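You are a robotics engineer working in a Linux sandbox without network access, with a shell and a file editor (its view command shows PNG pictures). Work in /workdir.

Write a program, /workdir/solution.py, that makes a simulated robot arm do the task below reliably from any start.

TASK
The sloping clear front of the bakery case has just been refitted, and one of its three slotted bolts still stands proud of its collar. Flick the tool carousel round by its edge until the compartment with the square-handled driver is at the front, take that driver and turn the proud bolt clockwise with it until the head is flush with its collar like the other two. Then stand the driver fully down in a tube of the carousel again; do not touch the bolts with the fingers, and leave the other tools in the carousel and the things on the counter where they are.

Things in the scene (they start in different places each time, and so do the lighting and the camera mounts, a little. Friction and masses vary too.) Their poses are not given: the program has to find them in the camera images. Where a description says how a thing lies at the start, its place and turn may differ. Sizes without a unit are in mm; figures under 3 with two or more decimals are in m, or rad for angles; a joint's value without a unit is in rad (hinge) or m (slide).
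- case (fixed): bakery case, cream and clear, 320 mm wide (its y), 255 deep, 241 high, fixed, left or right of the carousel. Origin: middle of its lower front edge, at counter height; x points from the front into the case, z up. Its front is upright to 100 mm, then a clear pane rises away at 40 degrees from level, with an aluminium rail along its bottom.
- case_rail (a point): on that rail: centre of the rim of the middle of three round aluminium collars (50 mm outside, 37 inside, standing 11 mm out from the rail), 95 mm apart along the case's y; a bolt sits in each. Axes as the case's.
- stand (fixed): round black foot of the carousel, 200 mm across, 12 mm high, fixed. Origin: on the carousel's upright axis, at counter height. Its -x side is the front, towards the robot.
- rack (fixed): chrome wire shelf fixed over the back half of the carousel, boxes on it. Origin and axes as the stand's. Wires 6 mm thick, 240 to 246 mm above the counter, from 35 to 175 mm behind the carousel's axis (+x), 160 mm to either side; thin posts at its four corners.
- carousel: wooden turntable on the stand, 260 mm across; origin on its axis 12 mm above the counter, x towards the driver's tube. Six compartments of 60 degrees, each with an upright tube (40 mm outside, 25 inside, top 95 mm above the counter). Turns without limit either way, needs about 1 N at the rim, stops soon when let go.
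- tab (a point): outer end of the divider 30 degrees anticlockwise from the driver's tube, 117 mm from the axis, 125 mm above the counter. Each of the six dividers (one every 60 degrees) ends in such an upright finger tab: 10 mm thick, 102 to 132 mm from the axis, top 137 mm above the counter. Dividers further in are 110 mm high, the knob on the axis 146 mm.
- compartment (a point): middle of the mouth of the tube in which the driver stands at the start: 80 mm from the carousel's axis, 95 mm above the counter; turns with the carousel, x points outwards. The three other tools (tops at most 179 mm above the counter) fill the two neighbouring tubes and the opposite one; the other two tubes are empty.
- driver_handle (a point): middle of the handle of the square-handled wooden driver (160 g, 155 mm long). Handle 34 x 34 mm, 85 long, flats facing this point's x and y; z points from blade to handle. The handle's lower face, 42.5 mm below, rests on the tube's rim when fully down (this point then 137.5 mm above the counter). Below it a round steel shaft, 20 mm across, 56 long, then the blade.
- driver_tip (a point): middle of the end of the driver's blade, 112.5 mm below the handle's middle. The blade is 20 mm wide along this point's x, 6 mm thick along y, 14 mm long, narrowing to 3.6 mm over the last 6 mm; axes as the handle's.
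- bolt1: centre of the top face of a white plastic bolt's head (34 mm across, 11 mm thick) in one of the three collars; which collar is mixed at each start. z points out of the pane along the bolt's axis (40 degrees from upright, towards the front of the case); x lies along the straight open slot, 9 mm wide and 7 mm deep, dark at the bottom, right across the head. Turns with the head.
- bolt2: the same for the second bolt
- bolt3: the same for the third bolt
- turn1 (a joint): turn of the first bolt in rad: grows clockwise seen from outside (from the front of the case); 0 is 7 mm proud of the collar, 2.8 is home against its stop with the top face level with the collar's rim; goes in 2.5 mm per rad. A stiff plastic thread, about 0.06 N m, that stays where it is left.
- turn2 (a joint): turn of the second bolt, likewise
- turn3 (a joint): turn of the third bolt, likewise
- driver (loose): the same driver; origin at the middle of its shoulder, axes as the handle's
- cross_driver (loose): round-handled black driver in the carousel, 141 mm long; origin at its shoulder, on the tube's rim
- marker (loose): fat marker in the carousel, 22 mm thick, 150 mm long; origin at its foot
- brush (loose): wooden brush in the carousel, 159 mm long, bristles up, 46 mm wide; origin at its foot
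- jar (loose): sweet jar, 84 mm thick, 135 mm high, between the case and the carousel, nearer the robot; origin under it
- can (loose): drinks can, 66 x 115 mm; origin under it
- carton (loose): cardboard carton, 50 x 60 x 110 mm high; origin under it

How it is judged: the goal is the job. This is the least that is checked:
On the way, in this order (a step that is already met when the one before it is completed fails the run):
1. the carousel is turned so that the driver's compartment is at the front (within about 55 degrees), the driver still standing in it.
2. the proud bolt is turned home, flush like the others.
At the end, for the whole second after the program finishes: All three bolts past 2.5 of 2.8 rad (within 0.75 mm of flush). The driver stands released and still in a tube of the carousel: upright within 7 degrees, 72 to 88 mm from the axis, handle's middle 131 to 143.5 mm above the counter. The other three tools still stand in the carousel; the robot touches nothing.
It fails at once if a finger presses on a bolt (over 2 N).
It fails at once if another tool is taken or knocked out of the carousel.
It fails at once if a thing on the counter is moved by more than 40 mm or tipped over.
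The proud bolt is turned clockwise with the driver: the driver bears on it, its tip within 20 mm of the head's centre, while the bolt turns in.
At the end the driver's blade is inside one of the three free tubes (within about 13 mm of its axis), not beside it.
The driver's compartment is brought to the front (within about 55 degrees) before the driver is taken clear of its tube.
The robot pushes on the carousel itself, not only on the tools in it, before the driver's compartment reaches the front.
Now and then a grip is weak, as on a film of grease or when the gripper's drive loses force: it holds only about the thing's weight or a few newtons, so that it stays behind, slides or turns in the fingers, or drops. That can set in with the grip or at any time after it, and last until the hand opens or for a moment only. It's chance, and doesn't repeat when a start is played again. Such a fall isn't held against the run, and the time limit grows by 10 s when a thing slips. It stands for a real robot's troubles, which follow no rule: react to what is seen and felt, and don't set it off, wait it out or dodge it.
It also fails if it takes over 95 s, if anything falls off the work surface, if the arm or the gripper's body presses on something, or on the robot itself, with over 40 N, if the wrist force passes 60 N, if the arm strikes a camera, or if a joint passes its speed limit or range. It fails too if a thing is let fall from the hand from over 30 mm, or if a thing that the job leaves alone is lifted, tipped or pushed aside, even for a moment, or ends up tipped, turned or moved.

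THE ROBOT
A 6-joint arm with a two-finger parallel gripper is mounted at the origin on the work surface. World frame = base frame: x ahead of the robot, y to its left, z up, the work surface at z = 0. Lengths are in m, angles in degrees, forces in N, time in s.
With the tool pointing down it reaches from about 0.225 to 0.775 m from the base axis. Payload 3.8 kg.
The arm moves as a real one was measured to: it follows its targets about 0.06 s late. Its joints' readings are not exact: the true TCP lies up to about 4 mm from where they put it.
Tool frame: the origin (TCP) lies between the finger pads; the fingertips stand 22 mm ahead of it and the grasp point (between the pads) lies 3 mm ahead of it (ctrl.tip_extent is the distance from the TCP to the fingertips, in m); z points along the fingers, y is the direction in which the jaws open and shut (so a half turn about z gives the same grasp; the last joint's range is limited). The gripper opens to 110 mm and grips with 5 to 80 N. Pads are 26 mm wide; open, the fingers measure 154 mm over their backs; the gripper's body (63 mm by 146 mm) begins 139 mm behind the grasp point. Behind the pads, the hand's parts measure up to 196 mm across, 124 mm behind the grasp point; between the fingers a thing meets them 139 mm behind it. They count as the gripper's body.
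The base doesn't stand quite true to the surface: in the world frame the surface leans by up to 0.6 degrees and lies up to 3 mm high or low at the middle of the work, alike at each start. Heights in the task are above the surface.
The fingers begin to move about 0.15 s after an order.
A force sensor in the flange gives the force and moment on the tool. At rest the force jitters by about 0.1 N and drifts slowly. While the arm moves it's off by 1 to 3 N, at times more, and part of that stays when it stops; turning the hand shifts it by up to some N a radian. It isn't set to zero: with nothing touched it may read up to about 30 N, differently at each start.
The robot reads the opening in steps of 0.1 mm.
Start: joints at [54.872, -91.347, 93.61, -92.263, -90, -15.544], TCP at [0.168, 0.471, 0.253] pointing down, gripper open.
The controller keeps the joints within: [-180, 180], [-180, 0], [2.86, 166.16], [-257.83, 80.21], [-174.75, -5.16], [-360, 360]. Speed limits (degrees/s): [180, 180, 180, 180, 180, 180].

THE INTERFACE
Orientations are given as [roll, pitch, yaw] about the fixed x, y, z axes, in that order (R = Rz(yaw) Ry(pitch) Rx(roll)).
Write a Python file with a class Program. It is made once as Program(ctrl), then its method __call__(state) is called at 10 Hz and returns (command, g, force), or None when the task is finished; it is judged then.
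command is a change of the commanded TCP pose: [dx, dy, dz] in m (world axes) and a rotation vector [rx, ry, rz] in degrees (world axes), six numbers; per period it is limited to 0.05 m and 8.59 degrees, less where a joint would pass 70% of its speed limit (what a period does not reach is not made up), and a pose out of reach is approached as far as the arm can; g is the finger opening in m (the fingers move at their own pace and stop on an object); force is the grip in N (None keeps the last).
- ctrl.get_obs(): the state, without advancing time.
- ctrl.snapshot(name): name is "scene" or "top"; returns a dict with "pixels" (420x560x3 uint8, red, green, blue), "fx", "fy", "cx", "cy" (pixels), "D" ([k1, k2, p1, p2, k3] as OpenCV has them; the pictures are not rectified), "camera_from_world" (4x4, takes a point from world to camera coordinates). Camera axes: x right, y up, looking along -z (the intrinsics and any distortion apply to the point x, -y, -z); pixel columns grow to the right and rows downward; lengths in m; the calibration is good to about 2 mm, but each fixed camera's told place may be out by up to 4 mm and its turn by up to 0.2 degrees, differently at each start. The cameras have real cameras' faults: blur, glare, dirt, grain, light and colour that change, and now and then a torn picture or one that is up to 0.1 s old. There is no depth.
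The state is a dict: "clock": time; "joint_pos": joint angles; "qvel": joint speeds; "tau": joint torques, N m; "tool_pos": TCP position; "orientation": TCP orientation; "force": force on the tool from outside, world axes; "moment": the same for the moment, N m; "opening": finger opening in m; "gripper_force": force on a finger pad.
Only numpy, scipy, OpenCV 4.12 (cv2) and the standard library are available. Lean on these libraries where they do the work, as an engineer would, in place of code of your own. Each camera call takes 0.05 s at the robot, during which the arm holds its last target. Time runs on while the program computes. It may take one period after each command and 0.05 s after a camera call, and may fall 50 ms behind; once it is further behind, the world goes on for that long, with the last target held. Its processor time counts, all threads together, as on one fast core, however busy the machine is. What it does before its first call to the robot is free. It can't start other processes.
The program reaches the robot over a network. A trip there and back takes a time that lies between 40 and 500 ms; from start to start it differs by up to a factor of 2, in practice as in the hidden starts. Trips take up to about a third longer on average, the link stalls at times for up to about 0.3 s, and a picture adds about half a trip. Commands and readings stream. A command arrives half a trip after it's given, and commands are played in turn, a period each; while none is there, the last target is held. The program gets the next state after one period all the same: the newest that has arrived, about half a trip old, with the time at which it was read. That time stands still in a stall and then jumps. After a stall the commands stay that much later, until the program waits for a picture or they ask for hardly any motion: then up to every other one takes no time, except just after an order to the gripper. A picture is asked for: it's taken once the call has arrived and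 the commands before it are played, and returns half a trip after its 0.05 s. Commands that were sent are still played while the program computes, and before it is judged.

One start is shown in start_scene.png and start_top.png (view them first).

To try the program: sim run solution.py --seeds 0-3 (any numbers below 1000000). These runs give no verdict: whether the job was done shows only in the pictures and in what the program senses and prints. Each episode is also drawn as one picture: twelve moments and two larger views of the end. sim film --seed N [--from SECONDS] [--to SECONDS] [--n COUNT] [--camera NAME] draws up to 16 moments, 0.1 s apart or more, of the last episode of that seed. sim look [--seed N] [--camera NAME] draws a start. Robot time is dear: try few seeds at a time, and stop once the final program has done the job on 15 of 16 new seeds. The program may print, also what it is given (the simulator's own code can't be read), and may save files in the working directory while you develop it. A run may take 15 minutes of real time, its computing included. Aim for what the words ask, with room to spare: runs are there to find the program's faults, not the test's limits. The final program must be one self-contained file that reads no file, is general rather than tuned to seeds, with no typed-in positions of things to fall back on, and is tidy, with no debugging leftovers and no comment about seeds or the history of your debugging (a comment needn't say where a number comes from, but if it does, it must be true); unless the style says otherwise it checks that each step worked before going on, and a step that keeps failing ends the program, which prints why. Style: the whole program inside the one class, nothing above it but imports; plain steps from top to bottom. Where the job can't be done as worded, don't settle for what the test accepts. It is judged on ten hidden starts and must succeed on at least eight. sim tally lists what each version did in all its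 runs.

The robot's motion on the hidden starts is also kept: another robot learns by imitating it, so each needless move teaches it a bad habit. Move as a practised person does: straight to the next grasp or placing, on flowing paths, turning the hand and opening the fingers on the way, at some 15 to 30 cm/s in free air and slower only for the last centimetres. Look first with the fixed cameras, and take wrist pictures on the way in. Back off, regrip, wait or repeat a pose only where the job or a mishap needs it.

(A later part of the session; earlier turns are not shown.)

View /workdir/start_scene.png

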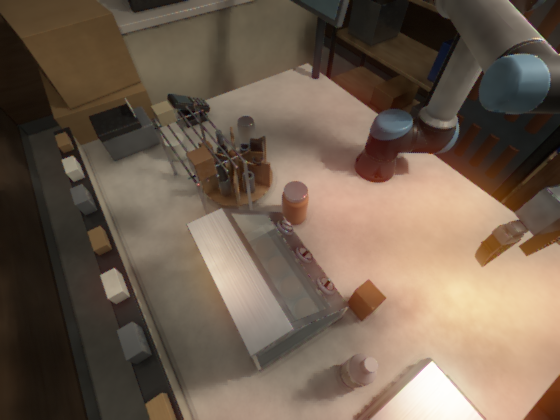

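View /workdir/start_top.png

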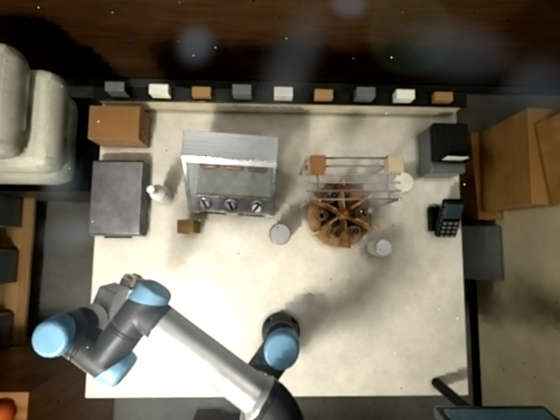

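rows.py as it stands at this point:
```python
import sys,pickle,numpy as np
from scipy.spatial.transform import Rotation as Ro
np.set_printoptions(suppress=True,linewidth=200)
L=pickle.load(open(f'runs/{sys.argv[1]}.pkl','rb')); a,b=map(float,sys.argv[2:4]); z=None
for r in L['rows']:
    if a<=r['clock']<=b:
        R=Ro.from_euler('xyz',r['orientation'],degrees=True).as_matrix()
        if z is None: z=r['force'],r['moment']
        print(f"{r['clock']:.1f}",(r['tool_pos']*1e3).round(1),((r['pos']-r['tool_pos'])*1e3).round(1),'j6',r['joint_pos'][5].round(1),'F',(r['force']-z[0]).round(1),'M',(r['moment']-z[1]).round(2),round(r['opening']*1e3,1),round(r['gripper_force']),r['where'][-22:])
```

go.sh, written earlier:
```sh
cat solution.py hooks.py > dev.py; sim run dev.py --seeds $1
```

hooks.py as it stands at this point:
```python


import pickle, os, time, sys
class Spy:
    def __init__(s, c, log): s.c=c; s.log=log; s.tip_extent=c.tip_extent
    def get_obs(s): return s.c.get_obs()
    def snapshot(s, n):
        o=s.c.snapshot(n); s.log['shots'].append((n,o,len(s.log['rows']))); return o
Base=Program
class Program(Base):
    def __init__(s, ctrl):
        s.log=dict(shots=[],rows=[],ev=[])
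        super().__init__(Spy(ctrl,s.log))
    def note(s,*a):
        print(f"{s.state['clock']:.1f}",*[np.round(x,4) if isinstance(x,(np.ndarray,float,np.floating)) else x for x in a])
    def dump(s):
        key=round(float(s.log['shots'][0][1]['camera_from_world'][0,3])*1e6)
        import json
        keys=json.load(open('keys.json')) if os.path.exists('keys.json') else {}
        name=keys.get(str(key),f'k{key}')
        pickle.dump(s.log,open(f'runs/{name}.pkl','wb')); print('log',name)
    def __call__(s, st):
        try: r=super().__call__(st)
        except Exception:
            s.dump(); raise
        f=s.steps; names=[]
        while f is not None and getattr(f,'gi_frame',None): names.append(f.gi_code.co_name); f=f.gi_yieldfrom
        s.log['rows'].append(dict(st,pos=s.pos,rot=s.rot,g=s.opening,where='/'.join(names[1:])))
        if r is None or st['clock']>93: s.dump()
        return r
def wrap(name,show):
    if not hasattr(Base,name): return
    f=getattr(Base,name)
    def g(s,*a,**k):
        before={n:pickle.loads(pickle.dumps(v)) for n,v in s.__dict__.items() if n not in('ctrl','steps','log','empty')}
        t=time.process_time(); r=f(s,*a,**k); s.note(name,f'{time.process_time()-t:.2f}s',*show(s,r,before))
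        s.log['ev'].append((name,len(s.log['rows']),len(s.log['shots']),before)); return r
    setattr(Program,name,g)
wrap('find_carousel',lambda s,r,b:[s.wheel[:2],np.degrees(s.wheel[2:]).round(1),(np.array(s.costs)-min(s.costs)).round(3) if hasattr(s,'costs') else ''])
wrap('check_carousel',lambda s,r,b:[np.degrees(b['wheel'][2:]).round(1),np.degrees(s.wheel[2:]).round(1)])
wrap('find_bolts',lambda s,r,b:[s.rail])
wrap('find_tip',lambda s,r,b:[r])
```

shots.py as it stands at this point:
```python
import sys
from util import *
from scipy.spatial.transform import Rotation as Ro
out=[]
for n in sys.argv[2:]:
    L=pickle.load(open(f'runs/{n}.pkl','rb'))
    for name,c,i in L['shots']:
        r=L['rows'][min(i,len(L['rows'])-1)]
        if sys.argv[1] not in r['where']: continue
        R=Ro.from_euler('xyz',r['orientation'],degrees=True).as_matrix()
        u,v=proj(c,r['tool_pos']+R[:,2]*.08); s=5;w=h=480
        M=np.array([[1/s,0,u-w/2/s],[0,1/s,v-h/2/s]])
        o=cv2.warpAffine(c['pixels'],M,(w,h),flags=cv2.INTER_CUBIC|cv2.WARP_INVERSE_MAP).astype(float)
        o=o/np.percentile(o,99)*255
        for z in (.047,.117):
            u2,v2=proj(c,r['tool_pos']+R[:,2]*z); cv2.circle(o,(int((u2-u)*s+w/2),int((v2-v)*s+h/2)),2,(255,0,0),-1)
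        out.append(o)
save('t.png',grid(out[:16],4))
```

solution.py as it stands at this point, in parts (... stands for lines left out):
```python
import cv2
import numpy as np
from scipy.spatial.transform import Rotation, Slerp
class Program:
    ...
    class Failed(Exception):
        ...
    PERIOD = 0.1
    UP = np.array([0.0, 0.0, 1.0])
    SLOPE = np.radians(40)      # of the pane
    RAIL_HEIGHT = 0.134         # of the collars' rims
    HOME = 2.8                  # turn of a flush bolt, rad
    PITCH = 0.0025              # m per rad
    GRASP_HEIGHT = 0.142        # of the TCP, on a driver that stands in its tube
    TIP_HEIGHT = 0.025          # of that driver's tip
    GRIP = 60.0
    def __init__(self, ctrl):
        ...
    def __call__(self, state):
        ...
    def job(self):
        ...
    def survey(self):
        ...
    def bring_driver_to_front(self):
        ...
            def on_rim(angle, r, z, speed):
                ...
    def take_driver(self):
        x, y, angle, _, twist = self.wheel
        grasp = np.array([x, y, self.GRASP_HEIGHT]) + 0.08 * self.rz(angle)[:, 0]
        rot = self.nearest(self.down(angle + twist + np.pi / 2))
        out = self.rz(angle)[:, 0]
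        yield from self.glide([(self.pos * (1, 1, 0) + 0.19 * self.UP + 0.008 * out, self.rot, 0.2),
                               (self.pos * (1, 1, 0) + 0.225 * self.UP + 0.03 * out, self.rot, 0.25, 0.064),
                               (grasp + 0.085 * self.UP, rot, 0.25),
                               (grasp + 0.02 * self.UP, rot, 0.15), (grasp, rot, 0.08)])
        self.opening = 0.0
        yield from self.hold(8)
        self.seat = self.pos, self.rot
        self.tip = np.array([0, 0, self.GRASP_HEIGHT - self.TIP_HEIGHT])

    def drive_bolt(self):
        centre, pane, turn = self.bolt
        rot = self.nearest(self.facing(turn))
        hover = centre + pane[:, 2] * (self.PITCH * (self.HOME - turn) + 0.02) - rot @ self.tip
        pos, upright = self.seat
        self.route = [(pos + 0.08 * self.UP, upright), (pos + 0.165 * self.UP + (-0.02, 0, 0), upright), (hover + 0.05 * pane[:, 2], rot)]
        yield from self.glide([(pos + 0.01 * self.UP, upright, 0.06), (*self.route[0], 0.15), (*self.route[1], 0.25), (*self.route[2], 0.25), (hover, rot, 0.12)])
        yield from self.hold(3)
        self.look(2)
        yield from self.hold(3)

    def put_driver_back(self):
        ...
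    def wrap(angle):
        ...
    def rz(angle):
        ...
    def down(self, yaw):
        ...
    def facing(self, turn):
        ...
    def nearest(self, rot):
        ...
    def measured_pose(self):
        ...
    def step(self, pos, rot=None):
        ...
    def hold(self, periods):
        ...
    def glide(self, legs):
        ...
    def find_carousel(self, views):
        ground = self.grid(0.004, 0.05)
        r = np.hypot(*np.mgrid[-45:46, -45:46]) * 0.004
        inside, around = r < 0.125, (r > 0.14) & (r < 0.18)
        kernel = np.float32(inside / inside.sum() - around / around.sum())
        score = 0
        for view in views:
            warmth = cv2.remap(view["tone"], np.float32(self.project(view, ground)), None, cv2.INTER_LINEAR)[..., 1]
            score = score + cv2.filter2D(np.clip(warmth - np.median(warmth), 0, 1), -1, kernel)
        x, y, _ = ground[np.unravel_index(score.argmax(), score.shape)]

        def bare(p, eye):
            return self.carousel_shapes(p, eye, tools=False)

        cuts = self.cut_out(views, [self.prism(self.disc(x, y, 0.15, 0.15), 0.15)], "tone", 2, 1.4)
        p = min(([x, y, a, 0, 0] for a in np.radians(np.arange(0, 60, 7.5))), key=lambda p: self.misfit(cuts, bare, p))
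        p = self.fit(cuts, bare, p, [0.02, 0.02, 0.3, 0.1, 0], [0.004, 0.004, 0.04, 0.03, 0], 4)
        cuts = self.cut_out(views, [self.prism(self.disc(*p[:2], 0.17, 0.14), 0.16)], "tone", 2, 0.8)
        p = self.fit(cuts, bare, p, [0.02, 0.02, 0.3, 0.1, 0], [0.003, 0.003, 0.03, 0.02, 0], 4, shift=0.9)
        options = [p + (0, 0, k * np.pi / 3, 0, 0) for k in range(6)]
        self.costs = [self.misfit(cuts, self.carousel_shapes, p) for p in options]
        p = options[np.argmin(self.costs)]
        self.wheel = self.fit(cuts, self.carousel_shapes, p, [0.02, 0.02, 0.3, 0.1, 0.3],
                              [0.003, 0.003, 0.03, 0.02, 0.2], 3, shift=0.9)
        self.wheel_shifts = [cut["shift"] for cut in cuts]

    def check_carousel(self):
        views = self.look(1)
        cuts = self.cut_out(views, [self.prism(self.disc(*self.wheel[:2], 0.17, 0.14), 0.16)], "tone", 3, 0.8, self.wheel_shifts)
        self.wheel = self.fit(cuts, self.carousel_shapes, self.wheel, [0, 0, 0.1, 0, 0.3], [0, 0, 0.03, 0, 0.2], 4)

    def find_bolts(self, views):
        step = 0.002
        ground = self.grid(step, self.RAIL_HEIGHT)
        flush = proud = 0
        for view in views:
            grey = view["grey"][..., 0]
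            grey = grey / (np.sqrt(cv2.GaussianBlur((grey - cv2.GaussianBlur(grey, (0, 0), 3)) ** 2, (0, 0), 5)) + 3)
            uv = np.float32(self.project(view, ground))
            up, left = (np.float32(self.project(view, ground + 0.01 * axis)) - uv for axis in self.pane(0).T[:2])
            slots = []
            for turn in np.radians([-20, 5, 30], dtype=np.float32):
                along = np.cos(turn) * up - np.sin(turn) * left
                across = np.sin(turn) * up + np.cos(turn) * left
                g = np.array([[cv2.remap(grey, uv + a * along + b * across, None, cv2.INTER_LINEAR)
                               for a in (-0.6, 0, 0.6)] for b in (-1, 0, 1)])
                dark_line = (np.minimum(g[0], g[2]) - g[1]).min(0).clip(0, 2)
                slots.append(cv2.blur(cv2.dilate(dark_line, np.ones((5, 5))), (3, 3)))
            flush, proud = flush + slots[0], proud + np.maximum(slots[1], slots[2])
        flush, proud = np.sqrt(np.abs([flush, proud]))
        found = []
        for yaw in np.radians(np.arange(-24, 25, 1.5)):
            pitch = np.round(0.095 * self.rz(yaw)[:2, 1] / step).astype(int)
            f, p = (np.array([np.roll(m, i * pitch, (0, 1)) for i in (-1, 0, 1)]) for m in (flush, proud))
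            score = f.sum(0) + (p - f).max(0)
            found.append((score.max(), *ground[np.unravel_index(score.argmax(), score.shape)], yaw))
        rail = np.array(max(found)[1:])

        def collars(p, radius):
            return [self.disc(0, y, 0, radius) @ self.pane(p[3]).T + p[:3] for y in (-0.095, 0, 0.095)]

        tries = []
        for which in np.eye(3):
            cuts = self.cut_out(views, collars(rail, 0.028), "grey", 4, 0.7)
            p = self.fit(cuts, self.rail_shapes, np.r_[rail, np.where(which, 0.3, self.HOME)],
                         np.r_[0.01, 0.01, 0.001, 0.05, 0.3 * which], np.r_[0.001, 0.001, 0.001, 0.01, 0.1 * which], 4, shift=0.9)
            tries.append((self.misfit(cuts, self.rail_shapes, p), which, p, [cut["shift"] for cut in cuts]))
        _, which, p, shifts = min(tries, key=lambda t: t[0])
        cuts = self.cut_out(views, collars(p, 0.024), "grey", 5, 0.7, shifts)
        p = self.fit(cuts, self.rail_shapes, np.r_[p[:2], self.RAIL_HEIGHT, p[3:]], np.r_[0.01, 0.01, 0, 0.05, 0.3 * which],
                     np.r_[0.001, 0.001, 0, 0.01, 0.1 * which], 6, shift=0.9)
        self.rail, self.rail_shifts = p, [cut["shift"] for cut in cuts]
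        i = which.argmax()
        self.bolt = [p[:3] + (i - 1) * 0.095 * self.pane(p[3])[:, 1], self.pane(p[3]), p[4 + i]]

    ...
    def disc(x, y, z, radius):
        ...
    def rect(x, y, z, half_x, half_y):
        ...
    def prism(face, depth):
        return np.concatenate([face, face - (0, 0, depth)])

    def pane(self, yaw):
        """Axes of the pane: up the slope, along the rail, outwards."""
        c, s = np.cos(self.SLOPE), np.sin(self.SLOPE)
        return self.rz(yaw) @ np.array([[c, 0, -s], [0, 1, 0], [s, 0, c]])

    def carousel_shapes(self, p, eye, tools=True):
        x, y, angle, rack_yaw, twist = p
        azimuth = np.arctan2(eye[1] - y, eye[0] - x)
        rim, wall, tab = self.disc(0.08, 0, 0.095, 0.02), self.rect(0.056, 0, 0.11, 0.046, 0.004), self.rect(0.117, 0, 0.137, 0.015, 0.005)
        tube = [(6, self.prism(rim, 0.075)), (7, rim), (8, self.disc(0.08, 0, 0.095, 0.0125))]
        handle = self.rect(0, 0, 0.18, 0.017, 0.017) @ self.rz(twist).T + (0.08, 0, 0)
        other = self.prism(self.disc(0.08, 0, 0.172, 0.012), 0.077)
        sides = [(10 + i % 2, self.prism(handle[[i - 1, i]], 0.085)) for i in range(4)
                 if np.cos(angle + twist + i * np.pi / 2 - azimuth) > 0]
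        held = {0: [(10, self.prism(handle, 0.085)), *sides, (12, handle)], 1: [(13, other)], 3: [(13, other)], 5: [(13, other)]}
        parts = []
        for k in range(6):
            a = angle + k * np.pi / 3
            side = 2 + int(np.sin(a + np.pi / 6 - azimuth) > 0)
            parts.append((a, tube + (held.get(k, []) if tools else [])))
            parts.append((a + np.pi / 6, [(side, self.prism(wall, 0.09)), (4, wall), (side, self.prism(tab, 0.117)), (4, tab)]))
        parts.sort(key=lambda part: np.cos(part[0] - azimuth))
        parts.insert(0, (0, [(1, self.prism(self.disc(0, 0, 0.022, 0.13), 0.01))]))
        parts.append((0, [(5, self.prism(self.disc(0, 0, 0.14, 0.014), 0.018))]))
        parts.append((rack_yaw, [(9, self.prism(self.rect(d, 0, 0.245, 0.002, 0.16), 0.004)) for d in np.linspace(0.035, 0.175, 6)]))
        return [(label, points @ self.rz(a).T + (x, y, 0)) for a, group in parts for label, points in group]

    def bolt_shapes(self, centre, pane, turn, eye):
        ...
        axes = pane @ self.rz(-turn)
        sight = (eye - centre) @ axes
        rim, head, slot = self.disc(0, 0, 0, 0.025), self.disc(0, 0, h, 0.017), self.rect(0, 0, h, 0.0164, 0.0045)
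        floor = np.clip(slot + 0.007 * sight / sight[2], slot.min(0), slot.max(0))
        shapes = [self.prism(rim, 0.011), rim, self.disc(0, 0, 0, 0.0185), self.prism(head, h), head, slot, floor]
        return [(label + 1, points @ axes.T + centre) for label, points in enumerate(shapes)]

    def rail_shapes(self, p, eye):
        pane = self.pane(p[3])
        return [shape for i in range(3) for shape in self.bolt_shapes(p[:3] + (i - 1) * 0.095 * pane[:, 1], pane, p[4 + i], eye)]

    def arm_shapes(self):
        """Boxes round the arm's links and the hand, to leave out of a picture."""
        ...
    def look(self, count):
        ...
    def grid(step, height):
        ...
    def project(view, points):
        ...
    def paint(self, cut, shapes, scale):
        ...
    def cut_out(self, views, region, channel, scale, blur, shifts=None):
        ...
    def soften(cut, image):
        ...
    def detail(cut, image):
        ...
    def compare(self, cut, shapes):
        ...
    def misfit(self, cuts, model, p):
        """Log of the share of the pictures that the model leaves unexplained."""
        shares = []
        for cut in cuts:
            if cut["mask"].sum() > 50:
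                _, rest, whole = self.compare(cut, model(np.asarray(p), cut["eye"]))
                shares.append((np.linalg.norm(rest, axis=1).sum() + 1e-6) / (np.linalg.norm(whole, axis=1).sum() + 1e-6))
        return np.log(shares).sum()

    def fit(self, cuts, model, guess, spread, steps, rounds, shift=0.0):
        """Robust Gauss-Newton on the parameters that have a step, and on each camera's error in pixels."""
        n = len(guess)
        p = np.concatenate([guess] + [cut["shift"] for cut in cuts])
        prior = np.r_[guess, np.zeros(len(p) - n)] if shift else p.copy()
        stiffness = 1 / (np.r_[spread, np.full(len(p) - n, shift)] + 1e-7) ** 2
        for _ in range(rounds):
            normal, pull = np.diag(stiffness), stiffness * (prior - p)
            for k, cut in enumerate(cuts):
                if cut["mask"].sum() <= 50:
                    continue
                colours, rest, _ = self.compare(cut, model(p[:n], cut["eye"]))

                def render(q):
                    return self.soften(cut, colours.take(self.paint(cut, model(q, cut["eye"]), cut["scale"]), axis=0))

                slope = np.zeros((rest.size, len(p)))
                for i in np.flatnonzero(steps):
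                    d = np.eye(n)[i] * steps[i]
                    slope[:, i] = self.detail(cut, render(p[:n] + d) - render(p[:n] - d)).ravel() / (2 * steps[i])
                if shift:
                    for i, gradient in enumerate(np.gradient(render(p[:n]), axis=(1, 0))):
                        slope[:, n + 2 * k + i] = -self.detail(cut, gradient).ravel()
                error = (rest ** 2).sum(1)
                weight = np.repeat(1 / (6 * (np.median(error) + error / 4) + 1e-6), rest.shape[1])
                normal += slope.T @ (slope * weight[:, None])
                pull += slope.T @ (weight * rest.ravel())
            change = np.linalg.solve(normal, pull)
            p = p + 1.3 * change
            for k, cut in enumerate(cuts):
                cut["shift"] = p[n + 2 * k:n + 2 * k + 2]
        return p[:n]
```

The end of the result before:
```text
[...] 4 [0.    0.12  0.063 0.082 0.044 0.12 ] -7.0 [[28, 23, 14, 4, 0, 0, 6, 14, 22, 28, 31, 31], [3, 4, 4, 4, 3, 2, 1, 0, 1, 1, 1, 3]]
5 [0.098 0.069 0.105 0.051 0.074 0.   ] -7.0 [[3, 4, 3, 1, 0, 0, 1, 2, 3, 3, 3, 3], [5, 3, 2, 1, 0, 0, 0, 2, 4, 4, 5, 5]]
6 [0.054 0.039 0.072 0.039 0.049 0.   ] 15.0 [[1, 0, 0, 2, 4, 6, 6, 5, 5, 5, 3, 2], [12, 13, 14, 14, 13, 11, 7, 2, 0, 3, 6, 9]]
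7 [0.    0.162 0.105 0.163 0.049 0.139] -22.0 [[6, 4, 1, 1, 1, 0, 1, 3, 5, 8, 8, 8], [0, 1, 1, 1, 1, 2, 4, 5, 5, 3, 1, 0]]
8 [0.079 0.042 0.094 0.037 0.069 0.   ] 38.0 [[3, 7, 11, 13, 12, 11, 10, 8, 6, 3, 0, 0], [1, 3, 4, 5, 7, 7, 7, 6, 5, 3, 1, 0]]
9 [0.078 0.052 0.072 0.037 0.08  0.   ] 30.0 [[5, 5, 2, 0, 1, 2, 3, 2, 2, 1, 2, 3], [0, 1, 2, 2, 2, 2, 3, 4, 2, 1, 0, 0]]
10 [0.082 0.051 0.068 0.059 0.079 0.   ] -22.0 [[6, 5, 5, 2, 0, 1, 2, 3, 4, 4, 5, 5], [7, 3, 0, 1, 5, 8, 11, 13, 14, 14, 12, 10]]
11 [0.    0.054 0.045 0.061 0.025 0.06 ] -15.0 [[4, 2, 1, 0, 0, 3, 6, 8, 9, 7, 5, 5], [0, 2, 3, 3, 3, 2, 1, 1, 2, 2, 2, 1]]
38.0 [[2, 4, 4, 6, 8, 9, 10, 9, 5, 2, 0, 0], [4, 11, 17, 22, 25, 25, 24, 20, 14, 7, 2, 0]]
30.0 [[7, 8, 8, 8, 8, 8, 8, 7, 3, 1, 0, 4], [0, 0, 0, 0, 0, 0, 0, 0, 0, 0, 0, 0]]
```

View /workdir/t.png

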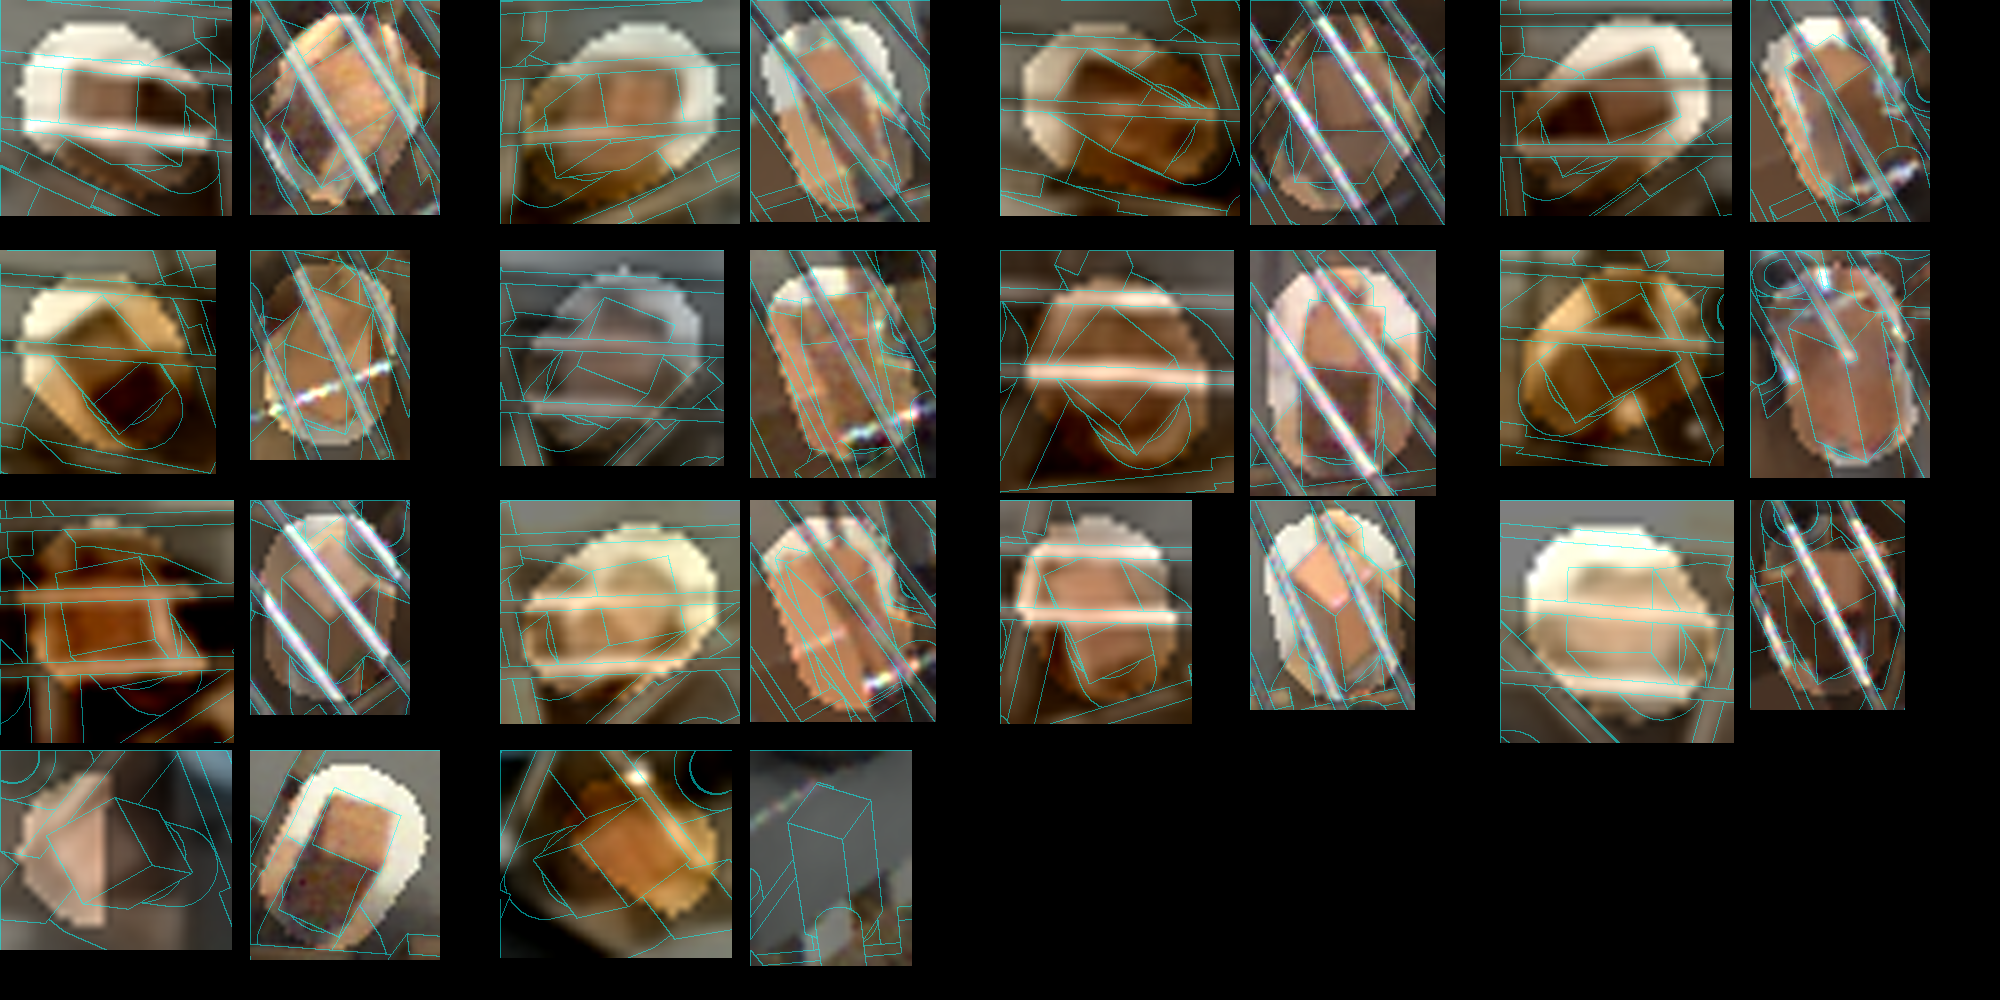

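```bash
cd /workdir; python3 - <<'E'
s=open('solution.py').read()
def rep(a,b,n=1):
    global s
    assert s.count(a)>=1,a
    s=s.replace(a,b)
rep('cut["eye"]','cut')
rep('''def bare(p, eye):
            return self.carousel_shapes(p, eye, tools=False)''','''def bare(p, cut):
            return self.carousel_shapes(p, cut, handle=None)''')
a=s.index('        cuts = self.cut_out(views, [self.prism(self.disc(x, y, 0.15'); b=s.index('    def find_bolts')
s=s[:a]+'''        cuts = self.cut_out(views, [self.prism(self.disc(x, y, 0.15, 0.15), 0.15)], "tone", 2, 1.4)
        p = min(([x, y, a, 0] for a in np.radians(np.arange(0, 60, 7.5))), key=lambda p: self.misfit(cuts, bare, p))
        p = self.fit(cuts, bare, p, [0.02, 0.02, 0.3, 0.1], [0.004, 0.004, 0.04, 0.03], 4)
        cuts = self.cut_out(views, [self.prism(self.disc(*p[:2], 0.17, 0.14), 0.16)], "tone", 2, 0.8)
        p = self.fit(cuts, bare, p, [0.02, 0.02, 0.3, 0.1], [0.003, 0.003, 0.03, 0.02], 4, shift=0.9)
        options = [p + (0, 0, k * np.pi / 3, 0) for k in range(6)]
        self.costs = [self.misfit(cuts, self.carousel_shapes, p) for p in options]
        self.wheel = self.fit(cuts, self.carousel_shapes, options[np.argmin(self.costs)],
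                              [0.02, 0.02, 0.3, 0.1], [0.003, 0.003, 0.03, 0.02], 3, shift=0.9)
        self.wheel_shifts = [cut["shift"] for cut in cuts]
        self.handle_cuts = self.cut_out_handle(views)

    def tube(self):
        """The middle of the mouth of the driver's tube."""
        return np.array([*self.wheel[:2], 0.095]) + 0.08 * self.rz(self.wheel[2])[:, 0]

    def cut_out_handle(self, views):
        region = [self.prism(self.disc(*self.tube()[:2], 0.183, 0.033), 0.08)]
        return [dict(cut, wheel=self.wheel.copy()) for cut in self.cut_out(views, region, "tone", 4, 0.8, self.wheel_shifts)]

    def check_carousel(self):
        """Measure the carousel's angle, and how the handle stands on its tube."""
        views = self.look(1)
        cuts = self.cut_out(views, [self.prism(self.disc(*self.wheel[:2], 0.17, 0.14), 0.16)], "tone", 2, 0.8, self.wheel_shifts)
        self.wheel = self.fit(cuts, self.carousel_shapes, self.wheel, [0, 0, 0.1, 0], [0, 0, 0.03, 0], 4)

        def model(p, cut):
            return self.carousel_shapes(cut["wheel"], cut, p)

        cuts = self.handle_cuts + self.cut_out_handle(views)
        p = min(([0, 0, a] for a in np.radians(np.arange(-45, 45, 15))), key=lambda p: self.misfit(cuts, model, p))
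        self.handle = self.fit(cuts, model, p, [0.002, 0.002, 0.3], [0.0015, 0.0015, 0.12], 3)

'''+s[b:]
rep('''def carousel_shapes(self, p, eye, tools=True):
        x, y, angle, rack_yaw, twist = p
        azimuth = np.arctan2(eye[1] - y, eye[0] - x)''','''def carousel_shapes(self, p, cut, handle=(0, 0, 0)):
        x, y, angle, rack_yaw = p
        dx, dy, twist = (0, 0, 0) if handle is None else handle
        azimuth = np.arctan2(cut["eye"][1] - y, cut["eye"][0] - x)''')
rep('handle = self.rect(0, 0, 0.18, 0.017, 0.017) @ self.rz(twist).T + (0.08, 0, 0)','top = self.rect(0, 0, 0.18, 0.017, 0.017) @ self.rz(twist).T + (0.08 + dx, dy, 0)')
rep('handle[[i - 1, i]]','top[[i - 1, i]]');rep('self.prism(handle, 0.085)), *sides, (12, handle)','self.prism(top, 0.085)), *sides, (12, top)')
rep('(held.get(k, []) if tools else [])','([] if handle is None else held.get(k, []))')
rep('def rail_shapes(self, p, eye)','def rail_shapes(self, p, cut)'); rep('p[4 + i], eye)]','p[4 + i], cut["eye"])]')
rep('''x, y, angle, _, twist = self.wheel
        grasp = np.array([x, y, self.GRASP_HEIGHT]) + 0.08 * self.rz(angle)[:, 0]''','''angle, twist = self.wheel[2], self.wrap(4 * self.handle[2]) / 4
        twist += TEST
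        grasp = self.tube() + self.rz(angle) @ (*self.handle[:2], self.GRASP_HEIGHT - 0.095)''')
rep('(self.HOME - turn) + 0.02)','(self.HOME - turn) + 0.06)'); rep('hover + 0.05 * pane','hover + 0.03 * pane')
open('solution.py','w').write(s)
h=open('hooks.py').read()
h=h.replace("np.degrees(s.wheel[2:]).round(1)])\nwrap('find_bolts'","np.degrees(s.wheel[2:]).round(1),s.handle[:2],np.degrees(s.handle[2])])\nwrap('find_bolts'").replace("'empty')","'empty','handle_cuts')")
open('hooks.py','w').write(h+"TEST=0.35\n")
E
sh go.sh 2-5; for s in 0 2 3 4 5; do python3 rows.py s$s 0 30 | grep -B1 -m1 drive_bolt/ ; done; sed -i "s/not in r\['where'\]/not in r['where'].split('\/')/" shots.py;  python3 shots.py drive_bolt s2 s3 s4 s5
```

View /workdir/t.png

```text
seed 2: ran (23.72 s, 0.63 s of it while the program computed)
  peaks (forces smoothed over 0.04 s; joint_speed as a share of its limit): {'wrist_N': 39.56, 'joint_speed': 0.57}
  printed:
    0.0 find_carousel 0.49s [0.5071 0.0958] [48.7 -4.4] [0.    0.119 0.06  0.08  0.042 0.118]
    0.0 find_bolts 0.51s [ 0.545  -0.3389  0.134  -0.0905  2.8     0.4627  2.8   ]
    5.8 check_carousel 0.24s [171.1  -4.4] [171.   -4.4] [-0.0013  0.0005] -15.1999
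    log s4
seed 3: ran (28.93 s, 1.04 s of it while the program computed)
  peaks (forces smoothed over 0.04 s; joint_speed as a share of its limit): {'wrist_N': 3.46, 'joint_speed': 0.57}
  printed:
    0.0 find_carousel 0.75s [ 0.5509 -0.2695] [336.   1.] [0.132 0.074 0.139 0.067 0.097 0.   ]
    0.0 find_bolts 0.60s [ 0.5764  0.1722  0.134  -0.0647  2.8     0.6654  2.8   ]
    10.6 check_carousel 0.28s [181.   1.] [182.   1.] [-0.0001 -0.0011] -32.403
    log s3
seed 4: ran (23.83 s, 1.02 s of it while the program computed)
  peaks (forces smoothed over 0.04 s; joint_speed as a share of its limit): {'wrist_N': 35.38, 'joint_speed': 0.55}
  printed:
    0.0 find_carousel 0.57s [0.4932 0.2717] [49.1 -4.4] [0.    0.082 0.041 0.066 0.049 0.069]
    0.0 find_bolts 0.49s [ 0.4923 -0.1818  0.134  -0.0666  2.8     0.1962  2.8   ]
    5.8 check_carousel 0.25s [171.1  -4.4] [173.8  -4.4] [-0.0013 -0.001 ] 19.6463
    log s2
seed 5: ran (27.85 s, 0.62 s of it while the program computed)
  peaks (forces smoothed over 0.04 s; joint_speed as a share of its limit): {'wrist_N': 3.64, 'joint_speed': 0.58}
  printed:
    0.0 find_carousel 0.48s [ 0.5237 -0.2159] [345.   -2.8] [0.099 0.072 0.106 0.052 0.075 0.   ]
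    0.0 find_bolts 0.55s [ 0.5857  0.2433  0.134  -0.0848  0.4626  2.8     2.8   ]
    10.3 check_carousel 0.27s [177.2  -2.8] [176.6  -2.8] [-0.0007 -0.0003] -15.4051
    log s5
seed 2 drawn, picture: /workdir/pics/film_20_2.png
seed 3 drawn, picture: /workdir/pics/film_20_3.png
seed 4 drawn, picture: /workdir/pics/film_20_4.png
seed 5 drawn, picture: /workdir/pics/film_20_5.png
4 run
9.2 [408.  277.9 142. ] [ 0.  -0.1 -0. ] j6 -30.5 F [ 1.4 -0.3  0.2] M [ 0.07 -0.1  -0.02] 33.1 57 take_driver/hold
9.3 [408.  277.9 142. ] [ 0.  -0.   1.1] j6 -30.5 F [ 1.7 -0.5 -0. ] M [ 0.08 -0.11 -0.01] 33.1 57 drive_bolt/glide
9.0 [415.  281.4 142. ] [ 0.1 -0.2  0. ] j6 -104.9 F [ 1.7 -0.1 -1.3] M [ 0.48  0.   -0.13] 33.4 58 take_driver/hold
9.1 [414.9 281.3 141.9] [ 0.1 -0.1  1.2] j6 -104.9 F [ 2.   0.2 -1.1] M [ 0.48  0.01 -0.14] 33.4 58 drive_bolt/glide
14.1 [ 471.1 -271.2  142. ] [-0.  0. -0.] j6 56.1 F [-1.1 -1.3  0.1] M [ 0.04  0.08 -0.13] 41.9 60 take_driver/hold
14.2 [ 471.1 -271.2  142. ] [-0.   0.   1.1] j6 56.1 F [-1.1 -1.5  0.1] M [ 0.04  0.07 -0.14] 41.9 60 drive_bolt/glide
8.9 [429.4 107.5 142.1] [-0.1  0.1 -0.1] j6 -89.4 F [ 0.5 -0.4  0.2] M [-0.12 -0.27 -0.  ] 33.1 59 take_driver/hold
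9.0 [429.4 107.5 142.1] [-0.1  0.1  1.1] j6 -89.4 F [ 0.4 -0.4  0.3] M [-0.12 -0.28  0.01] 33.1 59 drive_bolt/glide
13.6 [ 444.6 -211.   142. ] [-0.  0. -0.] j6 47.6 F [ 1.7 -3.3  0.9] M [-0.06 -0.28  1.87] 32.0 60 take_driver/hold
13.7 [ 444.6 -211.   142. ] [-0.   0.   1.1] j6 47.6 F [ 1.8 -3.4  1.1] M [-0.05 -0.3   1.86] 32.0 60 drive_bolt/glide
Traceback (most recent call last):
  File "/workdir/rows.py", line 9, in <module>
    print(f"{r['clock']:.1f}",(r['tool_pos']*1e3).round(1),((r['pos']-r['tool_pos'])*1e3).round(1),'j6',r['joint_pos'][5].round(1),'F',(r['force']-z[0]).round(1),'M',(r['moment']-z[1]).round(2),round(r['opening']*1e3,1),round(r['gripper_force']),r['where'][-22:])
    ~~~~~^^^^^^^^^^^^^^^^^^^^^^^^^^^^^^^^^^^^^^^^^^^^^^^^^^^^^^^^^^^^^^^^^^^^^^^^^^^^^^^^^^^^^^^^^^^^^^^^^^^^^^^^^^^^^^^^^^^^^^^^^^^^^^^^^^^^^^^^^^^^^^^^^^^^^^^^^^^^^^^^^^^^^^^^^^^^^^^^^^^^^^^^^^^^^^^^^^^^^^^^^^^^^^^^^^^^^^^^^^^^^^^^^^^^^^^^^^^^^^^^^^^^^^^^^^^^^^
BrokenPipeError: [Errno 32] Broken pipe
Traceback (most recent call last):
  File "/workdir/rows.py", line 9, in <module>
    print(f"{r['clock']:.1f}",(r['tool_pos']*1e3).round(1),((r['pos']-r['tool_pos'])*1e3).round(1),'j6',r['joint_pos'][5].round(1),'F',(r['force']-z[0]).round(1),'M',(r['moment']-z[1]).round(2),round(r['opening']*1e3,1),round(r['gripper_force']),r['where'][-22:])
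    ~~~~~^^^^^^^^^^^^^^^^^^^^^^^^^^^^^^^^^^^^^^^^^^^^^^^^^^^^^^^^^^^^^^^^^^^^^^^^^^^^^^^^^^^^^^^^^^^^^^^^^^^^^^^^^^^^^^^^^^^^^^^^^^^^^^^^^^^^^^^^^^^^^^^^^^^^^^^^^^^^^^^^^^^^^^^^^^^^^^^^^^^^^^^^^^^^^^^^^^^^^^^^^^^^^^^^^^^^^^^^^^^^^^^^^^^^^^^^^^^^^^^^^^^^^^^^^^^^^^
BrokenPipeError: [Errno 32] Broken pipe
Traceback (most recent call last):
  File "/workdir/rows.py", line 9, in <module>
    print(f"{r['clock']:.1f}",(r['tool_pos']*1e3).round(1),((r['pos']-r['tool_pos'])*1e3).round(1),'j6',r['joint_pos'][5].round(1),'F',(r['force']-z[0]).round(1),'M',(r['moment']-z[1]).round(2),round(r['opening']*1e3,1),round(r['gripper_force']),r['where'][-22:])
    ~~~~~^^^^^^^^^^^^^^^^^^^^^^^^^^^^^^^^^^^^^^^^^^^^^^^^^^^^^^^^^^^^^^^^^^^^^^^^^^^^^^^^^^^^^^^^^^^^^^^^^^^^^^^^^^^^^^^^^^^^^^^^^^^^^^^^^^^^^^^^^^^^^^^^^^^^^^^^^^^^^^^^^^^^^^^^^^^^^^^^^^^^^^^^^^^^^^^^^^^^^^^^^^^^^^^^^^^^^^^^^^^^^^^^^^^^^^^^^^^^^^^^^^^^^^^^^^^^^^
BrokenPipeError: [Errno 32] Broken pipe
```

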